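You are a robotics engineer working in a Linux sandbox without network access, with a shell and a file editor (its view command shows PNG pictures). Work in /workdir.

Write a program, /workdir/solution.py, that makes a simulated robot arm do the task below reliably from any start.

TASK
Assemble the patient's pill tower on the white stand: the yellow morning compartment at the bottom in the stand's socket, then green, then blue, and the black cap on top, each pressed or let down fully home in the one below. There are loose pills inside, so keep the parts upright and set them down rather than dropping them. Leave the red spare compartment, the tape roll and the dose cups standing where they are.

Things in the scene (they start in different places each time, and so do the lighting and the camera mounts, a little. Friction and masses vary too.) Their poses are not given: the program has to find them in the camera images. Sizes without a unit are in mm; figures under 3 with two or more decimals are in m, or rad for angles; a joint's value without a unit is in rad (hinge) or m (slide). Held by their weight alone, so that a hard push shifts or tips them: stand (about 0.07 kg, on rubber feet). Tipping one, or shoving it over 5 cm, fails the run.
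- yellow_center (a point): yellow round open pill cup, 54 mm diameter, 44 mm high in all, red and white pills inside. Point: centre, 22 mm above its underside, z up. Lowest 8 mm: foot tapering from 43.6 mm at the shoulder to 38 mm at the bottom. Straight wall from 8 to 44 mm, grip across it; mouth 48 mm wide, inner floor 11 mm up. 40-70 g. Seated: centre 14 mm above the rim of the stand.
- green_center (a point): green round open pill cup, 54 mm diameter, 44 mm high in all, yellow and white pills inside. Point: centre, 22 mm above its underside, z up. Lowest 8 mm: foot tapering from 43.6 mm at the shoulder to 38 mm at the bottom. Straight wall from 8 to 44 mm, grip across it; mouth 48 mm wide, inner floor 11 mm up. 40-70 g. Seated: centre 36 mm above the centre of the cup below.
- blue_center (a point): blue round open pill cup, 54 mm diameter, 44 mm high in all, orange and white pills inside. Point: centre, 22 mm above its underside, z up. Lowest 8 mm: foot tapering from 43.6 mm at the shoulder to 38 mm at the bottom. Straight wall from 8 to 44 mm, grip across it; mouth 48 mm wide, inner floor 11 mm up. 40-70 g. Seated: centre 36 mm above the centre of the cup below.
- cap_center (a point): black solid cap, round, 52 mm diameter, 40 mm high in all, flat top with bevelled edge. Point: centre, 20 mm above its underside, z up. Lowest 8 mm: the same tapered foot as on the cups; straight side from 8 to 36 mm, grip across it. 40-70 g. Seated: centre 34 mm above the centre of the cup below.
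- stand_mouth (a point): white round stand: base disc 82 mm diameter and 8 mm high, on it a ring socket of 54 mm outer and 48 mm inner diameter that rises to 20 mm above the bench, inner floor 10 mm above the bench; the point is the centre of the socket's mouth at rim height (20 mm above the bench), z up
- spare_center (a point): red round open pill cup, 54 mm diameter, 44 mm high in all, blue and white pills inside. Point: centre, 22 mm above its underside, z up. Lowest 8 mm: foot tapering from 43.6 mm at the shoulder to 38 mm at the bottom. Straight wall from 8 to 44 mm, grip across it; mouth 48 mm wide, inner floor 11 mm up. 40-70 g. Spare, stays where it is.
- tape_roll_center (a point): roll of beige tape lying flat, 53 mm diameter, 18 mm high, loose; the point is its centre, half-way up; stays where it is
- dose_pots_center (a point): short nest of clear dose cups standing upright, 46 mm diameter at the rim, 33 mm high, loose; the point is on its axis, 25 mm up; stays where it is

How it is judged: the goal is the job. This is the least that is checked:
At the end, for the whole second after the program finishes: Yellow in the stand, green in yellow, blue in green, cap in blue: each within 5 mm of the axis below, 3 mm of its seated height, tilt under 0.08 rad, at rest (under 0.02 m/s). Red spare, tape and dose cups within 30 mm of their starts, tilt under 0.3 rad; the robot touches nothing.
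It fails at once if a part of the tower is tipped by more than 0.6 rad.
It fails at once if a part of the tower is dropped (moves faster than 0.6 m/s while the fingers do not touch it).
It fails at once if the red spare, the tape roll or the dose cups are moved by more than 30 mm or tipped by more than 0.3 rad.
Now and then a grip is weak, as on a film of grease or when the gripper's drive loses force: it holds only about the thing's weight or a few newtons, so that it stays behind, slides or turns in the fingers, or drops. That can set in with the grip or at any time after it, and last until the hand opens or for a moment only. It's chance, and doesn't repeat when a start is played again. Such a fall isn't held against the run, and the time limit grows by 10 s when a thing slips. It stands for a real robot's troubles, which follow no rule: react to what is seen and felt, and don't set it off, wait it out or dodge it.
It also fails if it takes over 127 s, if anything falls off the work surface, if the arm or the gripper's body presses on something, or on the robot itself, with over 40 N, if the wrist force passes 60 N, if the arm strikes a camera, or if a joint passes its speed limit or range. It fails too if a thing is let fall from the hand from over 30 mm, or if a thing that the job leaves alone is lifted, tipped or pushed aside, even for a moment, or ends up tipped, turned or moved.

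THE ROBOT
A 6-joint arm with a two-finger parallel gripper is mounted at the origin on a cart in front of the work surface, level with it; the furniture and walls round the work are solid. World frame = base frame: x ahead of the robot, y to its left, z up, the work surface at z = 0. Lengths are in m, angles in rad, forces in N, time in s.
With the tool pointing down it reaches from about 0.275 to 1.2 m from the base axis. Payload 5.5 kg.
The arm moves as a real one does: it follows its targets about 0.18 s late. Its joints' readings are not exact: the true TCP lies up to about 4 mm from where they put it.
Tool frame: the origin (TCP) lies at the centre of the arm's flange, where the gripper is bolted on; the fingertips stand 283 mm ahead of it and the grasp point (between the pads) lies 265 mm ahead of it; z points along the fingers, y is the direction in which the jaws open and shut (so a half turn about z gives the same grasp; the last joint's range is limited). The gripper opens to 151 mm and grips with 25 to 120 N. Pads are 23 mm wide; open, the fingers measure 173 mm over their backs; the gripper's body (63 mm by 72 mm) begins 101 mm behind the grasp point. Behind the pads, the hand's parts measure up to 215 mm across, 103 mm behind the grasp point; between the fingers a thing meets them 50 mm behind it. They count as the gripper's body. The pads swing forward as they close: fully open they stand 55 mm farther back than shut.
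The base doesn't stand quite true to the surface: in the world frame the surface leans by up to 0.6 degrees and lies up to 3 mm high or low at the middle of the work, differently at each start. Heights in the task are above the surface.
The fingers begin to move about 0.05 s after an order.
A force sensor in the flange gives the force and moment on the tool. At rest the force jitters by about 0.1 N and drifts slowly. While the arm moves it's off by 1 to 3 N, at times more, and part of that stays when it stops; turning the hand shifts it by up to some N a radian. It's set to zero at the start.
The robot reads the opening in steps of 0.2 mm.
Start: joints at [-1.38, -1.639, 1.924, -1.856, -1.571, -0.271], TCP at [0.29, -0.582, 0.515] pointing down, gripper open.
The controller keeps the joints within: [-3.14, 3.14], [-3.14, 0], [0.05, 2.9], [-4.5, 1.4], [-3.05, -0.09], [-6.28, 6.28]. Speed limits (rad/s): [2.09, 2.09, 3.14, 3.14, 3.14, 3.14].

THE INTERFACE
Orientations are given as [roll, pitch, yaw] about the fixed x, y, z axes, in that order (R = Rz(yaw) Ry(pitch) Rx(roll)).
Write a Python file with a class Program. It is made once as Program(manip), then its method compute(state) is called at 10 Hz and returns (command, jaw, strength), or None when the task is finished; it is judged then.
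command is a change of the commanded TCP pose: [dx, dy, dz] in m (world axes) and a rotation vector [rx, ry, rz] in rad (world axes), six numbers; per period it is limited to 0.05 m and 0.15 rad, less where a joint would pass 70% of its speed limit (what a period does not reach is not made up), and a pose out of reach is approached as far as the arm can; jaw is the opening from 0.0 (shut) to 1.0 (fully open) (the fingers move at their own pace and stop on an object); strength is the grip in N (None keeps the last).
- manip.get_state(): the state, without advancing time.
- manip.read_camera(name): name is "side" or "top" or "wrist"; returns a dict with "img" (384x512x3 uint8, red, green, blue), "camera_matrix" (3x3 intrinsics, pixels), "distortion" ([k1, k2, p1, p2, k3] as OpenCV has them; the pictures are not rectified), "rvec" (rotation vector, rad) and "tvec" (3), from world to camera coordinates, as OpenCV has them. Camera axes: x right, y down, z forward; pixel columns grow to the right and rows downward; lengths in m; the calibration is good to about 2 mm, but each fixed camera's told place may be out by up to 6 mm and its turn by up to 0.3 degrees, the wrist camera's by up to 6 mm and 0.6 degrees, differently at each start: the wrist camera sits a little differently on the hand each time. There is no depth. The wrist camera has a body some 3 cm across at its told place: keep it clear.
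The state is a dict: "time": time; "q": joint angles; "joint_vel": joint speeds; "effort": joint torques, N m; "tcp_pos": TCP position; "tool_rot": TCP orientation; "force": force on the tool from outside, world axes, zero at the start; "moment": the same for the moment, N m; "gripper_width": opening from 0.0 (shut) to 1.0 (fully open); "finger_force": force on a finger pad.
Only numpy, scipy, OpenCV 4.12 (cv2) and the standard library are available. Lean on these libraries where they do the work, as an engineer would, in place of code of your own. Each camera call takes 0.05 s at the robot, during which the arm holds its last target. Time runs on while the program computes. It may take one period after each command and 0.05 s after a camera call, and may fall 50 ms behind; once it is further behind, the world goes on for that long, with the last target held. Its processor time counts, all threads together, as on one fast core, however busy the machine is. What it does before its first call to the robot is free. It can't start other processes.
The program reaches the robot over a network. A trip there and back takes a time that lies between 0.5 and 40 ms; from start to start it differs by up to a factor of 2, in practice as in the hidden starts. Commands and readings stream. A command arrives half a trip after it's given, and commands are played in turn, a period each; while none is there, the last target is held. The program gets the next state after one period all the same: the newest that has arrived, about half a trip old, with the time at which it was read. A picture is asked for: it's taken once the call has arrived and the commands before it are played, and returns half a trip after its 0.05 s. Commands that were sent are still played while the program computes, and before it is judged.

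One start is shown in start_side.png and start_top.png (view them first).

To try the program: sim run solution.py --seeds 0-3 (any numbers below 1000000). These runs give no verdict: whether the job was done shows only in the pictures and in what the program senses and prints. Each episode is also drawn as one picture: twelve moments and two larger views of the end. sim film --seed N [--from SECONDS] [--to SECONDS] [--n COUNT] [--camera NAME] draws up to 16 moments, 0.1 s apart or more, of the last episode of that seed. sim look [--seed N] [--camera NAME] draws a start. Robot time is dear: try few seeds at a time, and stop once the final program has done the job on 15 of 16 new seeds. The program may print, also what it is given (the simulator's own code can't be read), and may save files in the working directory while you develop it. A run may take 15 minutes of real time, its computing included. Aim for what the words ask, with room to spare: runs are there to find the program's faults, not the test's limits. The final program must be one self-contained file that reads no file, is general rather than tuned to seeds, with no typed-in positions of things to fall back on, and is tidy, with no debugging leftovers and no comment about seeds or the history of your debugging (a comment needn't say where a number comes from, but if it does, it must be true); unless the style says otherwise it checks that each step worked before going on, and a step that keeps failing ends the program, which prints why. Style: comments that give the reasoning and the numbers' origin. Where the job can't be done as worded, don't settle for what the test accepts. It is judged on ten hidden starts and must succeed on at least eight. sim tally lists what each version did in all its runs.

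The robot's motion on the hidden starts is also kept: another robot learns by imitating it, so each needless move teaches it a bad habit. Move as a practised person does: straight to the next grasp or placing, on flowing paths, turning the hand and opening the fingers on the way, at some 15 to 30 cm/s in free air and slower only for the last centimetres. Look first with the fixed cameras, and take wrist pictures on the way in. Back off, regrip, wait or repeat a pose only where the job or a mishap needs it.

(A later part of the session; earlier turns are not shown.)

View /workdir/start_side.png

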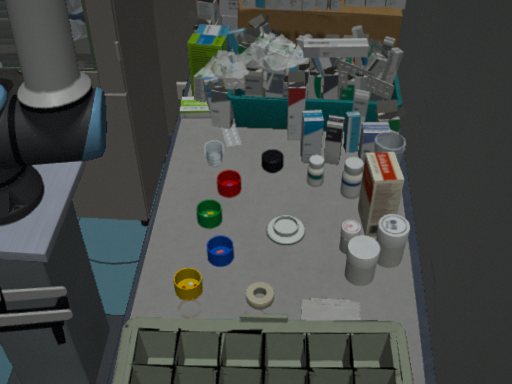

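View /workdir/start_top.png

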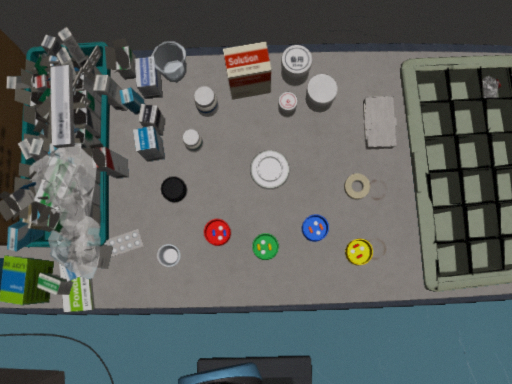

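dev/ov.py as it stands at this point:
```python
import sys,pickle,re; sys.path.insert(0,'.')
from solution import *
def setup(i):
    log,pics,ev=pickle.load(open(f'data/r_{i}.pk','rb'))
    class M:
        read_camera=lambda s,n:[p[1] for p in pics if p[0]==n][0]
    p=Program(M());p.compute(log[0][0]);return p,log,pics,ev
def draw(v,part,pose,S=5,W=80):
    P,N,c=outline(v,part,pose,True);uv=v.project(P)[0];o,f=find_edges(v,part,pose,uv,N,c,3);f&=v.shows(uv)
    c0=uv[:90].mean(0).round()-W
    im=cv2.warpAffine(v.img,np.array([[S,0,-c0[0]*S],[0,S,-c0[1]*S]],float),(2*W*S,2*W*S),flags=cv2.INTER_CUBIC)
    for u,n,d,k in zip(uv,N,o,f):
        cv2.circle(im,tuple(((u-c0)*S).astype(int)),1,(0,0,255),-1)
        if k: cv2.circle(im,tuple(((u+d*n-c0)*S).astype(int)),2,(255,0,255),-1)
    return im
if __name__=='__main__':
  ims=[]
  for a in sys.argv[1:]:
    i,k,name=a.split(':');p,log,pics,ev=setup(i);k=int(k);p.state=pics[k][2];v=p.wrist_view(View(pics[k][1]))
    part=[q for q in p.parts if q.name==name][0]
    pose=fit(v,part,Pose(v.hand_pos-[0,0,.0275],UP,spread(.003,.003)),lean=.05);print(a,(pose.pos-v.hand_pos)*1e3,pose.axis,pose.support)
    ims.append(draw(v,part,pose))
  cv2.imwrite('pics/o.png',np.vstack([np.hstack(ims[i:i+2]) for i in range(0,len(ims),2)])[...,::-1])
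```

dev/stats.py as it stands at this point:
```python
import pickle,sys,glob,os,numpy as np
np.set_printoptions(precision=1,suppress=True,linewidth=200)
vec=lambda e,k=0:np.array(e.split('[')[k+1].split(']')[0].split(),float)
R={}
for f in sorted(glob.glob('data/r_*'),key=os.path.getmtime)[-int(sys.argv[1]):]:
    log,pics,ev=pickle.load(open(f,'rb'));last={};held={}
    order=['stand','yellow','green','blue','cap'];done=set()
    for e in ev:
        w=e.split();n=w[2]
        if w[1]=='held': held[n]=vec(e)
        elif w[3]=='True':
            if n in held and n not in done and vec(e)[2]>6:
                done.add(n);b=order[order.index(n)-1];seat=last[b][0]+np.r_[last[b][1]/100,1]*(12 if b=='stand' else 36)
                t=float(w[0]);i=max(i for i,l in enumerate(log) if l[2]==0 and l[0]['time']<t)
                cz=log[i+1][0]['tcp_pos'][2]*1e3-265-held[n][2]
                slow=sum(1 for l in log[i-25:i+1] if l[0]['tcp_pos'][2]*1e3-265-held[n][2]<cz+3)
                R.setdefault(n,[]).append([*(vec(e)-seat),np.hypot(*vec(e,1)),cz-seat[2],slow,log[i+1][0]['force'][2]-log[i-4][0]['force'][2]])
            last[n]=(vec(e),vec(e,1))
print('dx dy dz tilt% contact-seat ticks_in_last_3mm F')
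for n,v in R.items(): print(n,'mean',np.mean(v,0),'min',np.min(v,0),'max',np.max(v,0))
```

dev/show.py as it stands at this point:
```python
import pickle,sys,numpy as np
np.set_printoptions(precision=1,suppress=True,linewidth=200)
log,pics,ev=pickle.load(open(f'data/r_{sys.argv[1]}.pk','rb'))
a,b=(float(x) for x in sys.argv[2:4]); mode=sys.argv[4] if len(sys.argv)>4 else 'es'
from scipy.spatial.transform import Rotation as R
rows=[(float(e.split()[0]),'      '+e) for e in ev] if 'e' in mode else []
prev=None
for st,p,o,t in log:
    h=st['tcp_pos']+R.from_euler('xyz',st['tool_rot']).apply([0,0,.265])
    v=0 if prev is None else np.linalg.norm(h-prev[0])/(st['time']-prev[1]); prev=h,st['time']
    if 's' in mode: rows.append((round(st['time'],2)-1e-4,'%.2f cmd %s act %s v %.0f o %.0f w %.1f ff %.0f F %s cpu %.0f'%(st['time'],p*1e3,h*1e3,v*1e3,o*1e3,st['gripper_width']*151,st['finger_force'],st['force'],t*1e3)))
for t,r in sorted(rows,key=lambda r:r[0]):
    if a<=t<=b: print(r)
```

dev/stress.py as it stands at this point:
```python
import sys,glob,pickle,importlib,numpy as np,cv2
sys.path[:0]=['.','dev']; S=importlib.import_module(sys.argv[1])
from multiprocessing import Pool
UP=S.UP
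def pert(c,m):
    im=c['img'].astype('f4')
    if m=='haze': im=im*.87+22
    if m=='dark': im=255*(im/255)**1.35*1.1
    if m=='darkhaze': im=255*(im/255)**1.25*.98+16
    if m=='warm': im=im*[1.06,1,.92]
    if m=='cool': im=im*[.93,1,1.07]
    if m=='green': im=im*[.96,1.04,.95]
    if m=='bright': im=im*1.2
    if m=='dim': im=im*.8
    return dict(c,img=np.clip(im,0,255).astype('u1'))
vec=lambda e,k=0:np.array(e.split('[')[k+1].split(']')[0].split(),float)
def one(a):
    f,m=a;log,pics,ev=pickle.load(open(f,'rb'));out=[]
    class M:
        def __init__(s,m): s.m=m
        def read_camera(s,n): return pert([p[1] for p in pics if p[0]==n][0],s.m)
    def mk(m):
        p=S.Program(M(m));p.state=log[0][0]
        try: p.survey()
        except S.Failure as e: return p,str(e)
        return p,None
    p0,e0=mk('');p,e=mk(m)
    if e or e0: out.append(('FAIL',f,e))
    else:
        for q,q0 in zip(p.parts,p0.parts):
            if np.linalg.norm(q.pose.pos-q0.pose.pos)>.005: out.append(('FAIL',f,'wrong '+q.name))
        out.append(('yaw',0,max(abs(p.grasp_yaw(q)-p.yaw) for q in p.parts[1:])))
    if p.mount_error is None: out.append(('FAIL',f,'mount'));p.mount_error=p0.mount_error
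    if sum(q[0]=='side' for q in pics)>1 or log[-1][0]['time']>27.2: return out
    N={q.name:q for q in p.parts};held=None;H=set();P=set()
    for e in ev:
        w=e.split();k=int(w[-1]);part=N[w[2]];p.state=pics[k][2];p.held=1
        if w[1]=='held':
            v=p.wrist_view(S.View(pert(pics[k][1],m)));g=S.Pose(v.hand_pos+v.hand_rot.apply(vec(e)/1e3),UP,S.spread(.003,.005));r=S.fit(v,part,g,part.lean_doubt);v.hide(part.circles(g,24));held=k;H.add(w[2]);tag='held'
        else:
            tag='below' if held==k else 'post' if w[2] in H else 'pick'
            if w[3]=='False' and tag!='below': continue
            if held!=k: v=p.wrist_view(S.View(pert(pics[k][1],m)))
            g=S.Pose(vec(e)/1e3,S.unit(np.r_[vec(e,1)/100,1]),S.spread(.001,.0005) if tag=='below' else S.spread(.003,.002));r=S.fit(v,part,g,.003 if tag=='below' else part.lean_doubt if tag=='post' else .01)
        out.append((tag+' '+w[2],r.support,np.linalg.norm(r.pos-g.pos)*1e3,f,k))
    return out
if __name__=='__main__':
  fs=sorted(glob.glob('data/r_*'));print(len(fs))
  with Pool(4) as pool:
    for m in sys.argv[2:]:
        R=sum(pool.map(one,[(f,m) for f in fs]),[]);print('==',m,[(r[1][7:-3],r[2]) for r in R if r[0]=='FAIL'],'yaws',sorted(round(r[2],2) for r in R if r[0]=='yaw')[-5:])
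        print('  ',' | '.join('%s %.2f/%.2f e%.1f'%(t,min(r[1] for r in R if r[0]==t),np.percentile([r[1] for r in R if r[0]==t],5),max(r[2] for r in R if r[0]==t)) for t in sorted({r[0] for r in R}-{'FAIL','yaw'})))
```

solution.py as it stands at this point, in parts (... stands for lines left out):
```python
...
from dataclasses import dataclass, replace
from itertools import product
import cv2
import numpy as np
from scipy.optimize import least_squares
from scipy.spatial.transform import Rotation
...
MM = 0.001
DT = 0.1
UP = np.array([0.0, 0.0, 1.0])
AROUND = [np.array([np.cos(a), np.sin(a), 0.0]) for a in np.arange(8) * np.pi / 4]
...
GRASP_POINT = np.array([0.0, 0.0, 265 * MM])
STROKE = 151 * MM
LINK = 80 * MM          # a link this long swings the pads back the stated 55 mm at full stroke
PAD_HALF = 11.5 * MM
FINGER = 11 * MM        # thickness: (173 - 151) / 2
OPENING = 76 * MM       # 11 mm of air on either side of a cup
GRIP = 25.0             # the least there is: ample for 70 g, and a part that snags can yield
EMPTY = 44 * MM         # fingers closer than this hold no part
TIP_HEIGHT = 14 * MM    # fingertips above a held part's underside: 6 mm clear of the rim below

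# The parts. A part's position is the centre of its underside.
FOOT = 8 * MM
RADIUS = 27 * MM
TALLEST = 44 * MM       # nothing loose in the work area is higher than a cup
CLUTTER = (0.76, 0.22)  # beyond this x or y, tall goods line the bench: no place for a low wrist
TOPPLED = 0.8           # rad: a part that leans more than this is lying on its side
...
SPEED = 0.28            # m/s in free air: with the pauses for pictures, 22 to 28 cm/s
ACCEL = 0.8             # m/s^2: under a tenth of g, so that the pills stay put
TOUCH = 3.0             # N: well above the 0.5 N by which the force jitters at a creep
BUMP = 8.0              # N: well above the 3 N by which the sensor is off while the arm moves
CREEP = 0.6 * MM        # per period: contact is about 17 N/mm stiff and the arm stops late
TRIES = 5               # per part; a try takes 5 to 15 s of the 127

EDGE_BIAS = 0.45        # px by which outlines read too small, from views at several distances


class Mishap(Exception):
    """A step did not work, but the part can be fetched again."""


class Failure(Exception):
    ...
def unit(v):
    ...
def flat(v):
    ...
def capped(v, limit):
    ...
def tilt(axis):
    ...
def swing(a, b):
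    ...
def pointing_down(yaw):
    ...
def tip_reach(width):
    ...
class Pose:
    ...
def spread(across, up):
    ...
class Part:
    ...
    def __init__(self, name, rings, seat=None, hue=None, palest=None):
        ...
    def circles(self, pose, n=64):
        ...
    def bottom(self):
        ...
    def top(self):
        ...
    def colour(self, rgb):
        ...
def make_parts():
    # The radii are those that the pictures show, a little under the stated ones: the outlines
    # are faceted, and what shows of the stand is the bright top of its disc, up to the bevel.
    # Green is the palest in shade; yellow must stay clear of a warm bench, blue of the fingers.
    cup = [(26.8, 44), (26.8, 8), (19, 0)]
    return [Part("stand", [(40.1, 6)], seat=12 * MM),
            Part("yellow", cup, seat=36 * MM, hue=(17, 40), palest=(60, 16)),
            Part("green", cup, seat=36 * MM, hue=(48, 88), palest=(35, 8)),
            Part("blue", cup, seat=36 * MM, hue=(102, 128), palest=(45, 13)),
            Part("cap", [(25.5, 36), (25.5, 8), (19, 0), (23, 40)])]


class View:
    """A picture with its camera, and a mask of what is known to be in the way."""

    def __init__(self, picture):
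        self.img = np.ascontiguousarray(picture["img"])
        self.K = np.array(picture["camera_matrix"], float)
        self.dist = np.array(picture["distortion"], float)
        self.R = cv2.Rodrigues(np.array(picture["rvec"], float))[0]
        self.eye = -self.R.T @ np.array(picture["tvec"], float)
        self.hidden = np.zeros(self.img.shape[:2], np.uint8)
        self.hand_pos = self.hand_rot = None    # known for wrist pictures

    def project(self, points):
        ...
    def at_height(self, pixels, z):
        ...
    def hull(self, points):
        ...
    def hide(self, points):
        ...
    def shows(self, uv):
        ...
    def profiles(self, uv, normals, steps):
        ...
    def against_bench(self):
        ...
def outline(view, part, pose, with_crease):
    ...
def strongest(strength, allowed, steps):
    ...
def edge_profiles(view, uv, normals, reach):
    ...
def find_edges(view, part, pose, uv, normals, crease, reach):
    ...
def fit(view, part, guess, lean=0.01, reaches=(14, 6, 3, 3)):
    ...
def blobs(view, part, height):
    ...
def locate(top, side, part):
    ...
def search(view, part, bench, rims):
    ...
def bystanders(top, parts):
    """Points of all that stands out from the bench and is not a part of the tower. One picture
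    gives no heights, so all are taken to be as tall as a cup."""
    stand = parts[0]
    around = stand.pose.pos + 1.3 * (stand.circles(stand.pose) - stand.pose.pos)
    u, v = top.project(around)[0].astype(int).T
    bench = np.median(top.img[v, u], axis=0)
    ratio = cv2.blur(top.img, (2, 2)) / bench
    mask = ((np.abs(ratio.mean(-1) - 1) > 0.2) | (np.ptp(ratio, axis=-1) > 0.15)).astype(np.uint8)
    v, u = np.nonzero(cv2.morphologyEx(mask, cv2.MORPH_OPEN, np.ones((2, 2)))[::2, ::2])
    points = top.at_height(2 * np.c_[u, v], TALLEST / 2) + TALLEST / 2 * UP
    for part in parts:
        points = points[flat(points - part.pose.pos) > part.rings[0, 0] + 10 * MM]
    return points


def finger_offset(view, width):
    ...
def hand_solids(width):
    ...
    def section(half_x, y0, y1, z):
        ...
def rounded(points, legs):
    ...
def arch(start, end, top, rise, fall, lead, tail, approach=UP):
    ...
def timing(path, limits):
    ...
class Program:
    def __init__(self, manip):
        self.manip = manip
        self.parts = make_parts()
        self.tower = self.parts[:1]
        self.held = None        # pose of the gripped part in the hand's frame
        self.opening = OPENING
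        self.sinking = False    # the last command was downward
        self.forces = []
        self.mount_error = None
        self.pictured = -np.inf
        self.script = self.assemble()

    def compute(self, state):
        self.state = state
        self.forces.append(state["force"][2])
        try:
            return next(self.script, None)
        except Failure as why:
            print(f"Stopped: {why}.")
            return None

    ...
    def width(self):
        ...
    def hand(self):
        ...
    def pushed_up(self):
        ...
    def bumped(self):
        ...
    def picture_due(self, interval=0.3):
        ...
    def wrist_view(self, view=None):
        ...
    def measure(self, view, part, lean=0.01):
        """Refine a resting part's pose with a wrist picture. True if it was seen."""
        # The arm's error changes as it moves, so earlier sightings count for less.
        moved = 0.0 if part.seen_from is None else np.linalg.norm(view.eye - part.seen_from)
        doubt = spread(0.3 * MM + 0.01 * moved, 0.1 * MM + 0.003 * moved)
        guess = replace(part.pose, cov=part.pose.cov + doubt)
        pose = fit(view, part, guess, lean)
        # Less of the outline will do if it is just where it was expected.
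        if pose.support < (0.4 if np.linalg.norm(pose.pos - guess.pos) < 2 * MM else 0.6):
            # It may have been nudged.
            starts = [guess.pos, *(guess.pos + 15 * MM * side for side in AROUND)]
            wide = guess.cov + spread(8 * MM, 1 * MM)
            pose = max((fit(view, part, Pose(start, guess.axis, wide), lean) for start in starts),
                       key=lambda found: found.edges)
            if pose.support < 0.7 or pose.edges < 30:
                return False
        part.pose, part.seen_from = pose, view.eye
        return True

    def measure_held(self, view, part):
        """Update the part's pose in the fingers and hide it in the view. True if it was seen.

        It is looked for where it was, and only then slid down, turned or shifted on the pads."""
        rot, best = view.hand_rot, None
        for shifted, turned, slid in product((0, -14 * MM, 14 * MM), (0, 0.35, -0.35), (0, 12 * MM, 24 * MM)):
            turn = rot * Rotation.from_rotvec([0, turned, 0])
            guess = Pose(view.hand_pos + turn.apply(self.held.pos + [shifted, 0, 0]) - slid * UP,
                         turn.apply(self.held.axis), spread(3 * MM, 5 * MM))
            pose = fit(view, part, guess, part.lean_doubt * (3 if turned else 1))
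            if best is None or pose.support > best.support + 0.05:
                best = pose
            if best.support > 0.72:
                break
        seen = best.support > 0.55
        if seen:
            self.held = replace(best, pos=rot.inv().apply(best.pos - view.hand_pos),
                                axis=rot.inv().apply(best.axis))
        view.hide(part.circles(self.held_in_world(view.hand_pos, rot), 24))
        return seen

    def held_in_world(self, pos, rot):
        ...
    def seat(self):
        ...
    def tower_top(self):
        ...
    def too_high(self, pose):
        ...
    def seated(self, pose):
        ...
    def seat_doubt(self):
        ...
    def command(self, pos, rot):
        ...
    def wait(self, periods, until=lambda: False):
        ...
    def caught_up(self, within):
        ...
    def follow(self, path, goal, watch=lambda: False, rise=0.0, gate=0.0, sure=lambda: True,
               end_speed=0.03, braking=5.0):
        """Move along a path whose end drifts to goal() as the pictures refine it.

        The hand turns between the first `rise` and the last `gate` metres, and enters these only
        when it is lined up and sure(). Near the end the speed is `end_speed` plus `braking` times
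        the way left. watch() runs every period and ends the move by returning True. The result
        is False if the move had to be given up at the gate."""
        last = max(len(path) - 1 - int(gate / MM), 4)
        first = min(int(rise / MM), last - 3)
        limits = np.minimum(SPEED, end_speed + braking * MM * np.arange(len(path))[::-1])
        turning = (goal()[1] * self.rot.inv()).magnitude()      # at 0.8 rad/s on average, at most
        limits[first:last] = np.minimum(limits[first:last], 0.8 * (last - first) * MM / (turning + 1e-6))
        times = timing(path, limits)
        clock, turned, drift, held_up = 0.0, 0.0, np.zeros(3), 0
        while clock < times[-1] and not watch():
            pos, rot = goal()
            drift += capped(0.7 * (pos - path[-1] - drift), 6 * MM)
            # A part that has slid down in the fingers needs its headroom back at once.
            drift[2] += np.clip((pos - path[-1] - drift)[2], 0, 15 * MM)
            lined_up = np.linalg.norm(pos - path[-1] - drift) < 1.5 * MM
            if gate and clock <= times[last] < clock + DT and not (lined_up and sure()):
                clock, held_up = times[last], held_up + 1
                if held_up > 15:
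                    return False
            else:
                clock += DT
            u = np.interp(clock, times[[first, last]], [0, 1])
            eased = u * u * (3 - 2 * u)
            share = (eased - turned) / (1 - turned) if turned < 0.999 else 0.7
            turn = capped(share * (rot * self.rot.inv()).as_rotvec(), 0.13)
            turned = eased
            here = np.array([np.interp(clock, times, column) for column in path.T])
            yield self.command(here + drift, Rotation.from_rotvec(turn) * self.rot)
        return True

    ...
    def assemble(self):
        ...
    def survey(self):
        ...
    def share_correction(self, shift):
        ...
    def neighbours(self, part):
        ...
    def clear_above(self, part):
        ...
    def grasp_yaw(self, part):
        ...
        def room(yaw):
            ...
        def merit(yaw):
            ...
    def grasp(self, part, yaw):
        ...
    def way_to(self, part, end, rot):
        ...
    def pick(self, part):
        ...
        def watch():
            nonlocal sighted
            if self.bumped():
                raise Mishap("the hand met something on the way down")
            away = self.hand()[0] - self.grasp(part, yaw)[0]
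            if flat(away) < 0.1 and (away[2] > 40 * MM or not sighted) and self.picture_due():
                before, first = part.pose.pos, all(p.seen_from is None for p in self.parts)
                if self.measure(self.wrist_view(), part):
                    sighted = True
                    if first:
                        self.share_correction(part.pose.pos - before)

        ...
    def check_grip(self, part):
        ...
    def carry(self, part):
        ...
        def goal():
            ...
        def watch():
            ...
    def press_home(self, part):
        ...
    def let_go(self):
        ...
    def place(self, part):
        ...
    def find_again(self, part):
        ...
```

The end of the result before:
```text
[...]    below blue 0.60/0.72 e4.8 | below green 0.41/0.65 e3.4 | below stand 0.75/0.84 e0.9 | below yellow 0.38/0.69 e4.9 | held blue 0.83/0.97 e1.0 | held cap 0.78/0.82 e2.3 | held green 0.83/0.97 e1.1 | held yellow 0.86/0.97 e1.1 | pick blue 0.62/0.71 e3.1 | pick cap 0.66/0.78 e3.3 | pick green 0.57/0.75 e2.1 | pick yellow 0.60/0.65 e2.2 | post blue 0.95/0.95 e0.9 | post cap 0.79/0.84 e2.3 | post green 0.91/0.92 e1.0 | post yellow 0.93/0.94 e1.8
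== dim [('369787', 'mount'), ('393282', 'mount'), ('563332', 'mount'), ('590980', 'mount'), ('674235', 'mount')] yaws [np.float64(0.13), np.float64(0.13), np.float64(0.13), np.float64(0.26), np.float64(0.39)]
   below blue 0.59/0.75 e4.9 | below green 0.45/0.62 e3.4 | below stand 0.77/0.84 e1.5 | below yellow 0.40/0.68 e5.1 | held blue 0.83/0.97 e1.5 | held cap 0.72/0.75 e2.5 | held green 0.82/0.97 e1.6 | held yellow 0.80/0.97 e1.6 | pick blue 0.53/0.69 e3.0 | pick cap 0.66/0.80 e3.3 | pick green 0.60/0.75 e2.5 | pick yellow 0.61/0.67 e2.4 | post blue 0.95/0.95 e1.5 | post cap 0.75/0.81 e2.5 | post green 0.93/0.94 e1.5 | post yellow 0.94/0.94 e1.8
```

```bash
cd /workdir; python3 - <<'E'
s=open('solution.py').read()
def rep(a,b):
    global s
    assert s.count(a)==1,a; s=s.replace(a,b)
rep('''        self.img = np.ascontiguousarray(picture["img"])
''','''        self.img = balanced(np.ascontiguousarray(picture["img"]))
''')
rep('''class View:
''','''def balanced(img):
    """The picture with the bench made neutral, so that tinted light does not pass for a cup.
    The bench makes up most of the greyish pixels in the middle of every camera's view."""
    middle = img[40:300:4, 100:412:4].reshape(-1, 3).astype(float)
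    grey = middle[(middle.max(1) > 70) & (np.ptp(middle, axis=1) < 0.3 * middle.max(1))]
    if len(grey) < 500:
        return img
    bench = np.median(grey, axis=0)
    return cv2.transform(img, np.diag(bench.mean() / bench))


class View:
''')
rep("yellow must stay clear of a warm bench, blue of the fingers","yellow must stay clear of the tape, blue of the fingers")
open('solution.py','w').write(s)
t=open('dev/stress.py').read()
t=t.replace("*1e3,f,k))","*1e3,f,k,r.edges,w[3],((r.pos-g.pos)*1e3).round(1)))").replace("('yaw',0,","('yaw',f,")
t+='''        if m=='none':
            for r in R:
                if (r[0].startswith('below') and (r[2]>1.5 or r[1]<.55)) or (r[0]=='yaw' and r[2]>.2): print('     ',r)
'''
open('dev/stress.py','w').write(t)
E
python3 dev/stress.py solution none darkhaze warm cool green | sed 's/np.float64//g'
```

```text
39
== none [] yaws [(0.13), (0.13), (0.13), (0.26), (0.39)]
   below blue 0.58/0.64 e4.9 | below green 0.44/0.64 e3.4 | below stand 0.75/0.84 e0.8 | below yellow 0.39/0.70 e4.8 | held blue 0.82/0.97 e1.0 | held cap 0.74/0.79 e2.3 | held green 0.83/0.97 e1.1 | held yellow 0.86/0.97 e1.1 | pick blue 0.50/0.67 e3.6 | pick cap 0.67/0.77 e3.2 | pick green 0.57/0.60 e1.6 | pick yellow 0.62/0.69 e2.0 | post blue 0.95/0.95 e0.9 | post cap 0.79/0.82 e2.4 | post green 0.93/0.93 e1.0 | post yellow 0.94/0.94 e1.8
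      ('below green', (0.4387755102040816), (1.3298503076329038), 'data/r_287624.pk', 25, 43, 'False', array([ 0.9, -0.9, -0.1]))
      ('below blue', (0.6436781609195402), (4.855902053840966), 'data/r_287624.pk', 35, 56, 'False', array([ 1.1, -4.7,  0. ]))
      ('below yellow', (0.3888888888888889), (4.836060597266891), 'data/r_371336.pk', 15, 35, 'False', array([ 2.7, -4. ,  0. ]))
      ('below green', (0.5051546391752577), (0.48830488955301726), 'data/r_371336.pk', 25, 49, 'False', array([ 0.5, -0.1,  0.1]))
      ('below green', (0.5666666666666667), (1.6401754433565376), 'data/r_393282.pk', 28, 51, 'False', array([ 1.6,  0.1, -0.2]))
      ('below green', (0.6090909090909091), (3.366041162958435), 'data/r_429385.pk', 25, 67, 'False', array([2.2, 2.5, 0.2]))
      ('below blue', (0.6036036036036037), (2.4695530732080417), 'data/r_429385.pk', 34, 67, 'True', array([ 0.4, -2.3,  0.7]))
      ('yaw', 'data/r_433406.pk', (0.26179938779914935))
      ('yaw', 'data/r_437464.pk', (0.3926990816987239))
== darkhaze [('674235', 'mount')] yaws [(0.13), (0.13), (0.13), (0.26), (0.39)]
   below blue 0.50/0.65 e4.9 | below green 0.48/0.62 e3.3 | below stand 0.76/0.83 e1.8 | below yellow 0.41/0.70 e4.8 | held blue 0.83/0.97 e1.4 | held cap 0.70/0.77 e3.2 | held green 0.83/0.95 e1.4 | held yellow 0.84/0.97 e1.4 | pick blue 0.53/0.63 e4.4 | pick cap 0.67/0.80 e4.3 | pick green 0.49/0.66 e2.2 | pick yellow 0.68/0.73 e3.7 | post blue 0.93/0.94 e1.5 | post cap 0.75/0.80 e3.2 | post green 0.91/0.91 e1.4 | post yellow 0.92/0.92 e1.4
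== warm [] yaws [(0.13), (0.13), (0.13), (0.26), (0.39)]
   below blue 0.59/0.65 e4.9 | below green 0.36/0.62 e3.3 | below stand 0.76/0.85 e0.9 | below yellow 0.38/0.69 e4.8 | held blue 0.82/0.97 e1.0 | held cap 0.74/0.80 e2.3 | held green 0.83/0.97 e1.2 | held yellow 0.86/0.97 e1.1 | pick blue 0.57/0.67 e3.4 | pick cap 0.67/0.80 e3.3 | pick green 0.53/0.64 e1.9 | pick yellow 0.62/0.69 e1.9 | post blue 0.94/0.95 e0.9 | post cap 0.82/0.83 e2.3 | post green 0.93/0.94 e1.0 | post yellow 0.94/0.94 e1.8
== cool [] yaws [(0.13), (0.13), (0.13), (0.26), (0.39)]
   below blue 0.58/0.67 e4.9 | below green 0.41/0.62 e3.4 | below stand 0.76/0.84 e0.8 | below yellow 0.41/0.70 e4.9 | held blue 0.82/0.97 e0.8 | held cap 0.74/0.78 e2.2 | held green 0.83/0.97 e0.8 | held yellow 0.87/0.97 e0.8 | pick blue 0.50/0.66 e3.7 | pick cap 0.67/0.81 e3.4 | pick green 0.60/0.79 e2.6 | pick yellow 0.66/0.70 e2.0 | post blue 0.95/0.95 e0.8 | post cap 0.80/0.83 e2.2 | post green 0.93/0.94 e0.8 | post yellow 0.94/0.94 e1.8
== green [] yaws [(0.13), (0.13), (0.13), (0.26), (0.39)]
   below blue 0.50/0.66 e4.9 | below green 0.46/0.61 e3.3 | below stand 0.77/0.85 e0.8 | below yellow 0.39/0.72 e4.8 | held blue 0.82/0.97 e1.0 | held cap 0.74/0.80 e2.3 | held green 0.83/0.97 e1.1 | held yellow 0.84/0.97 e1.1 | pick blue 0.00/0.65 e3.6 | pick cap 0.66/0.79 e3.2 | pick green 0.57/0.73 e1.8 | pick yellow 0.64/0.68 e2.0 | post blue 0.95/0.95 e1.0 | post cap 0.79/0.82 e2.3 | post green 0.93/0.93 e1.0 | post yellow 0.94/0.94 e1.8
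```

```bash
cd /workdir; cat > dev/d4.py <<'E'
import sys; sys.path.insert(0,'dev'); from ov import *
vec=lambda e,k=0:np.array(e.split('[')[k+1].split(']')[0].split(),float)
ims=[]
for i,k in (('287624',35),('371336',15),('429385',25),('429385',34)):
    p,log,pics,ev=setup(i);E=[e for e in ev if int(e.split()[-1])==k];print(E);N={q.name:q for q in p.parts}
    p.state=pics[k][2];p.held=1;v=p.wrist_view(View(pics[k][1]))
    v.hide(N[E[0].split()[2]].circles(Pose(v.hand_pos+v.hand_rot.apply(vec(E[0])/1e3),UP,None)))
    v.img=v.img.copy();im=draw(v,N[E[1].split()[2]],Pose(vec(E[1])/1e3,UP,None),S=4,W=70);ims.append(im)
for i in ('433406','437464'):
    p,log,pics,ev=setup(i);top=View(pics[0][1]);im=top.img.copy()
    print([round(p.grasp_yaw(q)-p.yaw,2) for q in p.parts[1:]])
    for u in top.project(p.bystanders)[0]: cv2.circle(im,tuple(u.round().astype(int)),0,(255,0,255))
    ims.append(cv2.resize(im[40:320,100:380],(560,560)))
cv2.imwrite('pics/o.png',np.vstack([np.hstack(ims[:3]),np.hstack(ims[3:])])[...,::-1])
E
python3 dev/d4.py
```

View /workdir/pics/o.png

```text
['20.48 held cap True [ 0.2 -0.5 23.8] [-2.1  1.9] 0.84 hand [621.5 -53.4 178.8] pic 35', '20.48 meas blue False [624.4 -93.8  83.6] [-2.5  0.3] 0.96 hand [621.5 -53.4 178.8] pic 35']
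['9.65 held green True [ 2.7 -0.3 26.6] [0.1 0.7] 1.00 hand [582.7 -27.1 107.5] pic 15', '9.65 meas yellow False [ 639.9 -101.9    9.5] [-0.   0.4] 0.96 hand [582.7 -27.1 107.5] pic 15']
['13.88 held blue True [ 3.1  0.3 24.2] [-0.3 -1.3] 1.00 hand [565.7 -89.8 139.1] pic 25', '13.88 meas green False [622.3 -19.1  44.8] [-0.5  1.8] 0.96 hand [565.7 -89.8 139.1] pic 25']
['18.85 held cap True [ 0.6  0.2 24. ] [-0.4 -0.7] 0.97 hand [609.1  80.4 169.3] pic 34', '18.85 meas blue True [623.5 -20.9  81.3] [-1.5  1.7] 0.68 hand [609.1  80.4 169.3] pic 34']
[np.float64(0.26), np.float64(0.0), np.float64(0.0), np.float64(0.0)]
[np.float64(0.39), np.float64(0.0), np.float64(0.0), np.float64(0.0)]
```

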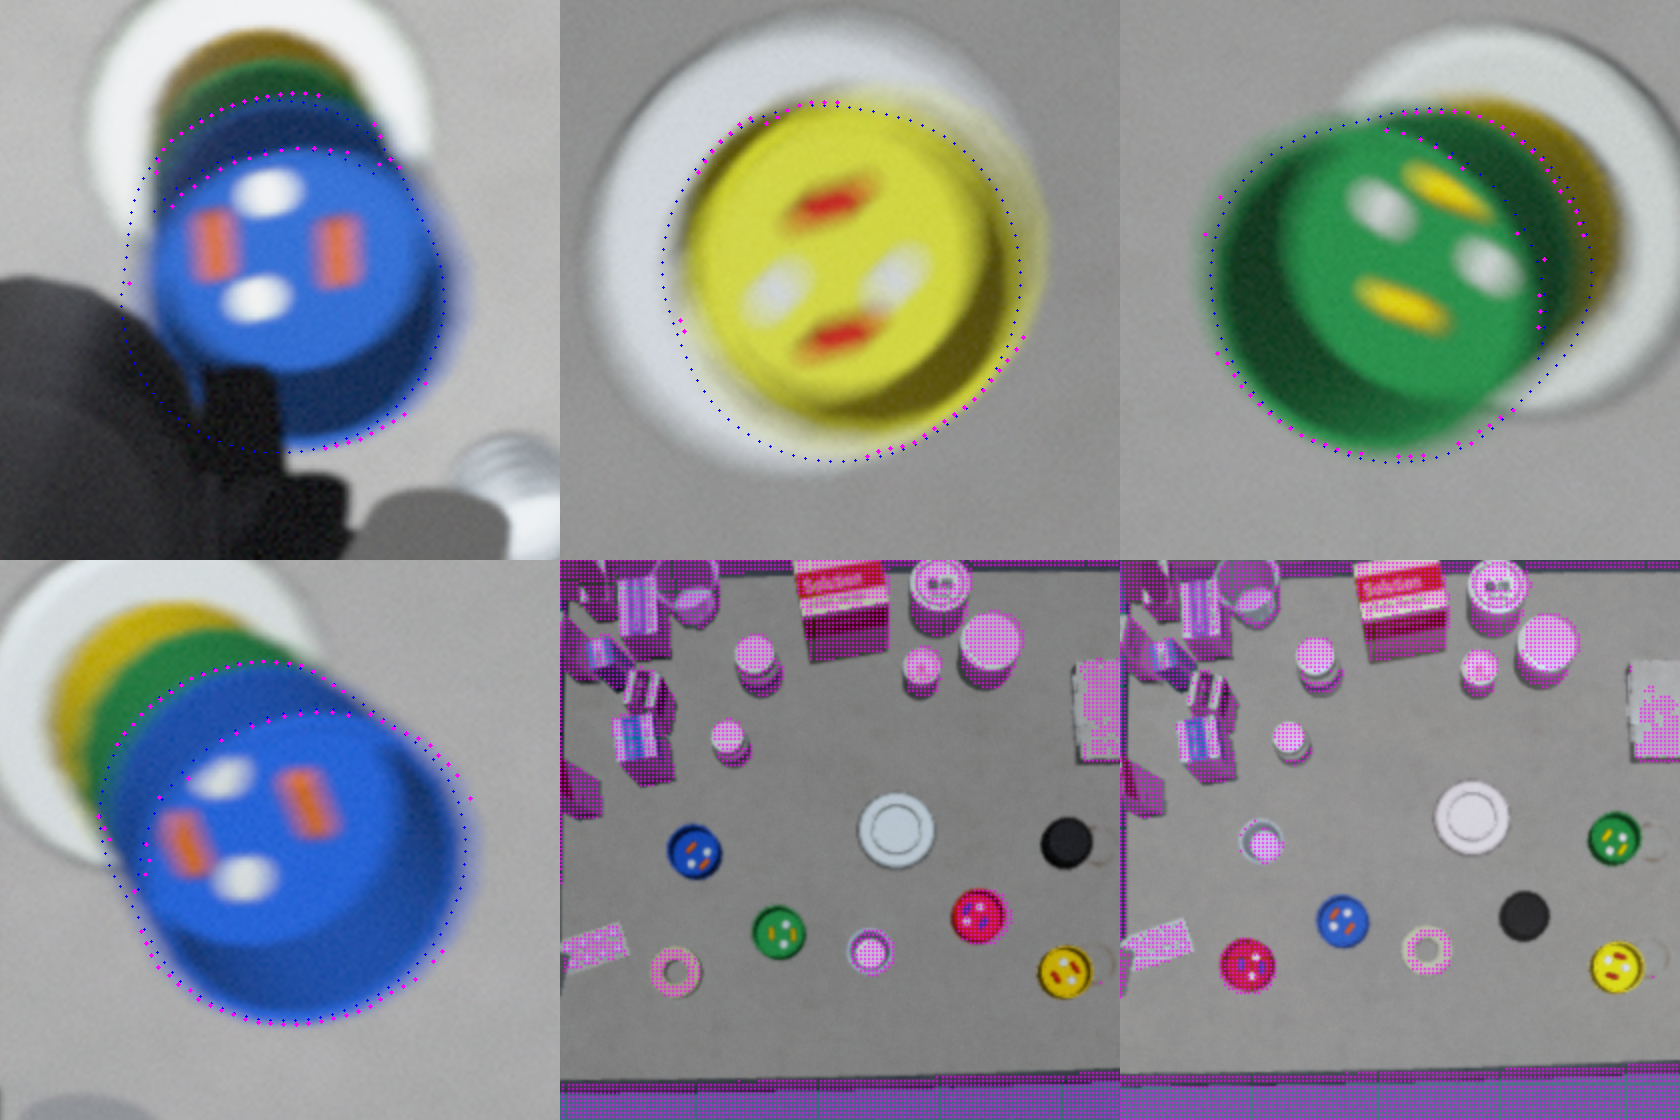

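```bash
cd /workdir; python3 - <<'E'
s=open('solution.py').read()
def between(a,b,new):
    global s
    i=s.index(a); j=s.index(b,i) if b else len(s); s=s[:i]+new+s[j:]
def rep(a,b):
    global s
    assert s.count(a)==1,a; s=s.replace(a,b)
between('''            # It may have been nudged.''','    def measure_held','''            # It may have been nudged.
            guess = replace(guess, cov=guess.cov + spread(8 * MM, 1 * MM))
            starts = [guess.pos, *(guess.pos + 15 * MM * side for side in AROUND)]
            pose = max((fit(view, part, replace(guess, pos=start), lean) for start in starts),
                       key=lambda found: found.edges)
            if pose.support < 0.7 or pose.edges < 30:
                return False
        # Blur can shift the picture along the hand's motion, so that direction counts for less.
        blur = BLUR ** 2 * np.outer(self.velocity, self.velocity)
        gain = guess.cov @ np.linalg.inv(guess.cov + blur)
        part.pose = replace(pose, pos=guess.pos + gain @ (pose.pos - guess.pos), cov=pose.cov + gain @ blur)
        part.seen_from = view.eye
        return True

''')
rep('''EDGE_BIAS = 0.45 ''','''# Vision.
BLUR = 0.02             # s: pictures taken at 0.23 m/s were seen to be out by up to 5 mm
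EDGE_BIAS = 0.45 ''')
rep('''        self.state = state
        self.forces''','''        if self.state and state["time"] > self.state["time"]:
            self.velocity = (state["tcp_pos"] - self.state["tcp_pos"]) / (state["time"] - self.state["time"])
        self.state = state
        self.forces''')
rep('''        self.manip = manip
''','''        self.manip = manip
        self.state, self.velocity = None, np.zeros(3)
''')
rep("if flat(away) < 0.1 and (away[2] > 40 * MM or not sighted) and self.picture_due():","if flat(self.hand()[0] - self.grasp(part, yaw)[0]) < 0.1 and self.picture_due():")
rep('''            away = self.hand()[0] - self.grasp(part, yaw)[0]
''','')
rep('''        clock, turned, drift, held_up = 0.0, 0.0, np.zeros(3), 0
        while clock < times[-1] and not watch():''','''        clock, turned, drift, lined_up, held_up = 0.0, 0.0, np.zeros(3), False, 0
        while (clock < times[-1] or not lined_up) and not watch():''')
rep("TIP_HEIGHT = 14 * MM    # fingertips above a held part's underside: 6 mm clear","TIP_HEIGHT = 15 * MM    # fingertips above a held part's underside: 7 mm clear")
rep('''    v, u = np.nonzero(cv2.morphologyEx(mask, cv2.MORPH_OPEN, np.ones((2, 2)))[::2, ::2])
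''','''    mask = cv2.morphologyEx(mask, cv2.MORPH_OPEN, np.ones((2, 2)))
    _, labels, stats, _ = cv2.connectedComponentsWithStats(mask)
    solid = stats[:, cv2.CC_STAT_AREA] >= 40        # stains on the bench leave only specks
    v, u = np.nonzero((mask * solid[labels])[::2, ::2])
''')
open('solution.py','w').write(s)
E
awk 'length>110' solution.py; python3 dev/stress.py solution dark | cut -c1-250; python3 dev/mk.py; sim run dev/run.py --seeds 1003,1011,11,19,26 | grep -v drawn; python3 dev/stats.py 5; python3 dev/show.py 429385 0 30 e | cut -c1-120
```

```text
39
== dark [('239526', 'mount'), ('326670', 'mount'), ('393282', 'mount'), ('563332', 'mount'), ('590980', 'mount'), ('674235', 'mount')] yaws [np.float64(0.39), np.float64(0.39), np.float64(0.39), np.float64(0.39), np.float64(0.52)]
   below blue 0.52/0.66 e4.9 | below green 0.46/0.67 e3.5 | below stand 0.73/0.84 e1.8 | below yellow 0.41/0.71 e5.1 | held blue 0.81/0.93 e1.6 | held cap 0.73/0.76 e3.5 | held green 0.82/0.95 e1.4 | held yellow 0.79/0.97 e1.4 | pick blue 0.48/0.58 e
seed 1003: ran (25.12 s, 0.12 s of it while the program computed)
  peaks (forces smoothed over 0.04 s; joint_speed as a share of its limit): {'wrist_N': 11.09, 'joint_speed': 0.27}
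  printed:
    7.4 seated True [ 1.1 -0.5  0.1] tilt 0.010
    12.3 seated True [ 0.7 -0.2 -0.6] tilt 0.014
    17.0 seated True [ 0.6 -0.3  1. ] tilt 0.015
    23.1 seated True [-0.2 -0.1 -0.6] tilt 0.011
    The tower is complete.
    id 511620 mount [-3.   1.  -1.6] pics 41
seed 1011: ran (23.86 s, 0.09 s of it while the program computed)
  peaks (forces smoothed over 0.04 s; joint_speed as a share of its limit): {'wrist_N': 13.11, 'joint_speed': 0.23}
  printed:
    5.8 seated True [ 0.8 -0.5  2.3] tilt 0.017
    10.4 seated True [ 0.7 -0.4 -0.3] tilt 0.019
    16.4 seated True [ 0.6 -0.6  0.1] tilt 0.021
    21.8 seated True [-0.3 -0.2 -0.5] tilt 0.011
    The tower is complete.
    id 116815 mount [-2.1 -0.  -0.6] pics 42
seed 11: ran (23.23 s, 0.11 s of it while the program computed)
  peaks (forces smoothed over 0.04 s; joint_speed as a share of its limit): {'wrist_N': 15.02, 'joint_speed': 0.24}
  printed:
    6.3 seated True [ 0.6 -0.3  0.6] tilt 0.019
    10.8 seated True [ 0.3 -0.3  0.2] tilt 0.021
    16.1 seated True [-0.3 -0.2  0.6] tilt 0.021
    21.2 seated True [ 0.3 -0.3  0. ] tilt 0.012
    The tower is complete.
    id 429385 mount [-5.7  3.  -0.1] pics 39
seed 19: ran (24.01 s, 0.11 s of it while the program computed)
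  peaks (forces smoothed over 0.04 s; joint_speed as a share of its limit): {'wrist_N': 15.56, 'joint_speed': 0.22}
  printed:
    5.7 seated True [ 1.1 -0.5  3.3] tilt 0.022
    10.5 seated True [ 0.4 -0.2 -0.3] tilt 0.022
    16.4 seated True [ 0.7 -0.5  0.2] tilt 0.026
    22.0 seated True [-0.3 -0.1  0.2] tilt 0.009
    The tower is complete.
    id 287624 mount [-2.1 -2.5 -2. ] pics 43
seed 26: ran (24.39 s, 0.12 s of it while the program computed)
  peaks (forces smoothed over 0.04 s; joint_speed as a share of its limit): {'wrist_N': 14.23, 'joint_speed': 0.24}
  printed:
    6.2 seated True [ 1.  -0.6  0.2] tilt 0.005
    11.3 seated True [ 0.8 -0.5 -0.2] tilt 0.006
    17.2 seated True [ 0.7 -0.5  0.6] tilt 0.013
    22.3 seated True [ 0.7 -0.6 -0.2] tilt 0.007
    The tower is complete.
    id 371336 mount [-5.  -0.8 -4.2] pics 40
5 run
dx dy dz tilt% contact-seat ticks_in_last_3mm F
yellow mean [ 0.9 -0.5  1.3  1.4  0.7  9.4 11.4] min [ 0.7 -0.6  0.1  0.5 -0.5  7.   8.1] max [ 1.1 -0.3  3.4  2.1  2.6 11.  13.8]
green mean [ 0.6 -0.3 -0.3  1.6 -0.6 14.   8.5] min [ 0.2 -0.4 -0.6  0.6 -0.9 13.   2.7] max [ 0.8 -0.2  0.2  2.2  0.1 15.  12.3]
blue mean [ 0.5 -0.4  0.4  1.9 -0.5 11.4  6.5] min [-0.3 -0.6  0.   1.3 -2.6 10.   3.5] max [ 0.8 -0.2  1.   2.6  0.7 15.  10.6]
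cap mean [ 0.  -0.2 -0.3  1.  -0.4 13.2  5.8] min [-0.3 -0.6 -0.7  0.7 -1.  10.   5.1] max [ 0.7  0.   0.2  1.3  0.2 15.   6.6]
      1.77 meas yellow True [ 470.1 -241.5   -4.2] [-0.2 -1.3] 0.78 hand [ 428.9 -311.6  138.5] pic 3
      2.12 meas yellow True [ 470.6 -243.1   -3.8] [1.1 1.6] 0.81 hand [ 462.3 -254.8   89.7] pic 4
      2.47 meas yellow True [ 471.  -242.3   -4.6] [0.2 1.6] 0.99 hand [ 470.3 -242.9   40.3] pic 5
      3.42 held yellow True [ 0.3  0.3 28.8] [-0.1 -1.2] 1.00 hand [ 471.3 -241.7   47.2] pic 6
      3.77 held yellow True [ 0.3  0.3 28.8] [-0.1 -1.4] 1.00 hand [ 490.2 -213.2   83.2] pic 7
      4.12 held yellow True [ 0.7  0.4 28.5] [-0.4 -1.5] 1.00 hand [ 533.5 -146.7   90.6] pic 8
      4.47 held yellow True [ 0.5  0.3 28.1] [ 0.1 -1.3] 0.96 hand [578.9 -76.5  90.5] pic 9
      4.47 meas stand True [620.9 -17.5  -4.5] [0. 0.] 0.94 hand [578.9 -76.5  90.5] pic 9
      4.83 held yellow True [ 0.1  0.3 29.1] [ 0.2 -1.3] 1.00 hand [613.1 -27.5  81.2] pic 10
      4.83 meas stand True [621.  -18.3  -4.4] [ 0. -0.] 0.90 hand [613.1 -27.5  81.2] pic 10
      5.17 held yellow True [ 0.1  0.3 29.1] [ 0.2 -1.2] 1.00 hand [620.5 -18.   52.2] pic 11
      5.17 meas stand True [621.  -18.4  -4.4] [ 0.1 -0. ] 0.96 hand [620.5 -18.   52.2] pic 11
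      6.33 meas yellow True [621.7 -18.7   8.2] [-0.4  1.9] 0.97 hand [621.  -18.1  36.3] pic 12
      7.18 meas green True [493.  -47.2  -4.8] [0.4 0.5] 0.68 hand [571.3 -29.5  85.2] pic 13
      7.53 meas green True [495.3 -46.5  -5.8] [1.  1.8] 0.93 hand [505.9 -44.3  74.3] pic 14
      7.88 meas green True [496.3 -45.8  -5.4] [0.1 2. ] 0.97 hand [495.  -46.7  38.8] pic 15
      8.84 held green True [ 0.4  0.2 28.7] [-0.3 -1. ] 1.00 hand [496.4 -45.8  47.8] pic 16
      9.19 held green True [ 0.4  0.2 28.7] [-0.3 -1. ] 1.00 hand [519.9 -40.8  98.1] pic 17
      9.54 held green True [ 0.6  0.2 28.6] [-0.4 -1. ] 1.00 hand [585.4 -26.4 108.2] pic 18
      9.54 meas yellow True [621.9 -19.3   8.1] [-0.3  1.9] 0.54 hand [585.4 -26.4 108.2] pic 18
      9.89 held green True [ 0.7  0.3 28.4] [-0.5 -1.2] 1.00 hand [619.4 -18.7  91.4] pic 19
      9.89 meas yellow True [622.1 -19.5   8.1] [-0.3  1.9] 0.97 hand [619.4 -18.7  91.4] pic 19
      10.85 meas green True [622.2 -19.   44.3] [-0.6  2. ] 0.98 hand [621.2 -18.4  72.2] pic 20
      11.80 meas blue True [ 521.  -153.4   -4.2] [-0.1  0.2] 0.81 hand [574.6 -80.1 116.9] pic 21
      12.15 meas blue True [ 520.9 -153.2   -4.5] [0.6 2.1] 0.95 hand [ 532.5 -138.1   95.3] pic 22
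      12.50 meas blue True [ 521.6 -151.6   -3.7] [0.1 2. ] 0.99 hand [ 521.4 -152.9   47. ] pic 23
      13.35 held blue True [ 0.   0.  30.3] [ 0.2 -0.4] 1.00 hand [ 521.3 -151.5   35.9] pic 24
      13.71 held blue True [ 0.   0.  30.3] [ 0.2 -0.4] 1.00 hand [ 527.6 -144.7   96.8] pic 25
      14.06 held blue True [ 0.   0.  30.3] [ 0.3 -0.3] 1.00 hand [ 557.8 -104.9  141.2] pic 26
      14.41 held blue True [ 0.4 -0.3 30. ] [-0.3  0.4] 1.00 hand [603.5 -43.8 145.2] pic 27
      14.41 meas green True [622.8 -19.4  44.3] [-0.5  2.1] 0.65 hand [603.5 -43.8 145.2] pic 27
      14.76 held blue True [ 0.9  0.2 29.4] [-0.7 -0.6] 1.00 hand [621.3 -19.8 127.1] pic 28
      14.76 meas green True [622.6 -19.9  44.3] [-0.5  2.1] 0.90 hand [621.3 -19.8 127.1] pic 28
      16.12 meas blue True [622.1 -19.3  80.8] [-1.2  1.7] 0.98 hand [621.5 -18.8 106.6] pic 29
      17.07 meas cap True [601.5 134.   -8. ] [-0.3 -0.6] 0.71 hand [611.6  54.2 152.7] pic 30
      17.42 meas cap True [602.4 134.5  -7.7] [0.  0.4] 1.00 hand [604.3 116.2 118.6] pic 31
      17.77 meas cap True [602.9 133.8  -7.2] [-0.6  1.1] 0.98 hand [602.4 133.7  51.8] pic 32
      18.72 held cap True [ 0.4  0.1 25.6] [-0.6 -0.1] 0.96 hand [602.5 133.8  32.3] pic 33
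      19.07 held cap True [ 0.4  0.2 25.5] [-0.7 -0.6] 0.99 hand [603.2 129.6  91.8] pic 34
      19.43 held cap True [ 0.3  0.2 25.3] [ 0.5 -0.4] 0.93 hand [607.3  98.2 159.4] pic 35
      19.77 held cap True [ 0.4  0.3 25.6] [-1.  -0.8] 0.95 hand [615.7  31.1 177.1] pic 36
      19.77 meas blue True [622.6 -19.4  81.1] [-1.2  1.6] 0.63 hand [615.7  31.1 177.1] pic 36
      20.12 held cap True [ 0.4  0.1 25.6] [-0.8  0.1] 0.99 hand [621.4 -15.  164.8] pic 37
      20.12 meas blue True [622.7 -20.5  81.2] [-1.3  1.7] 0.97 hand [621.4 -15.  164.8] pic 37
      21.18 meas cap True [622.6 -20.2 117.2] [-0.4  1.2] 0.93 hand [621.8 -19.7 142. ] pic 38
```

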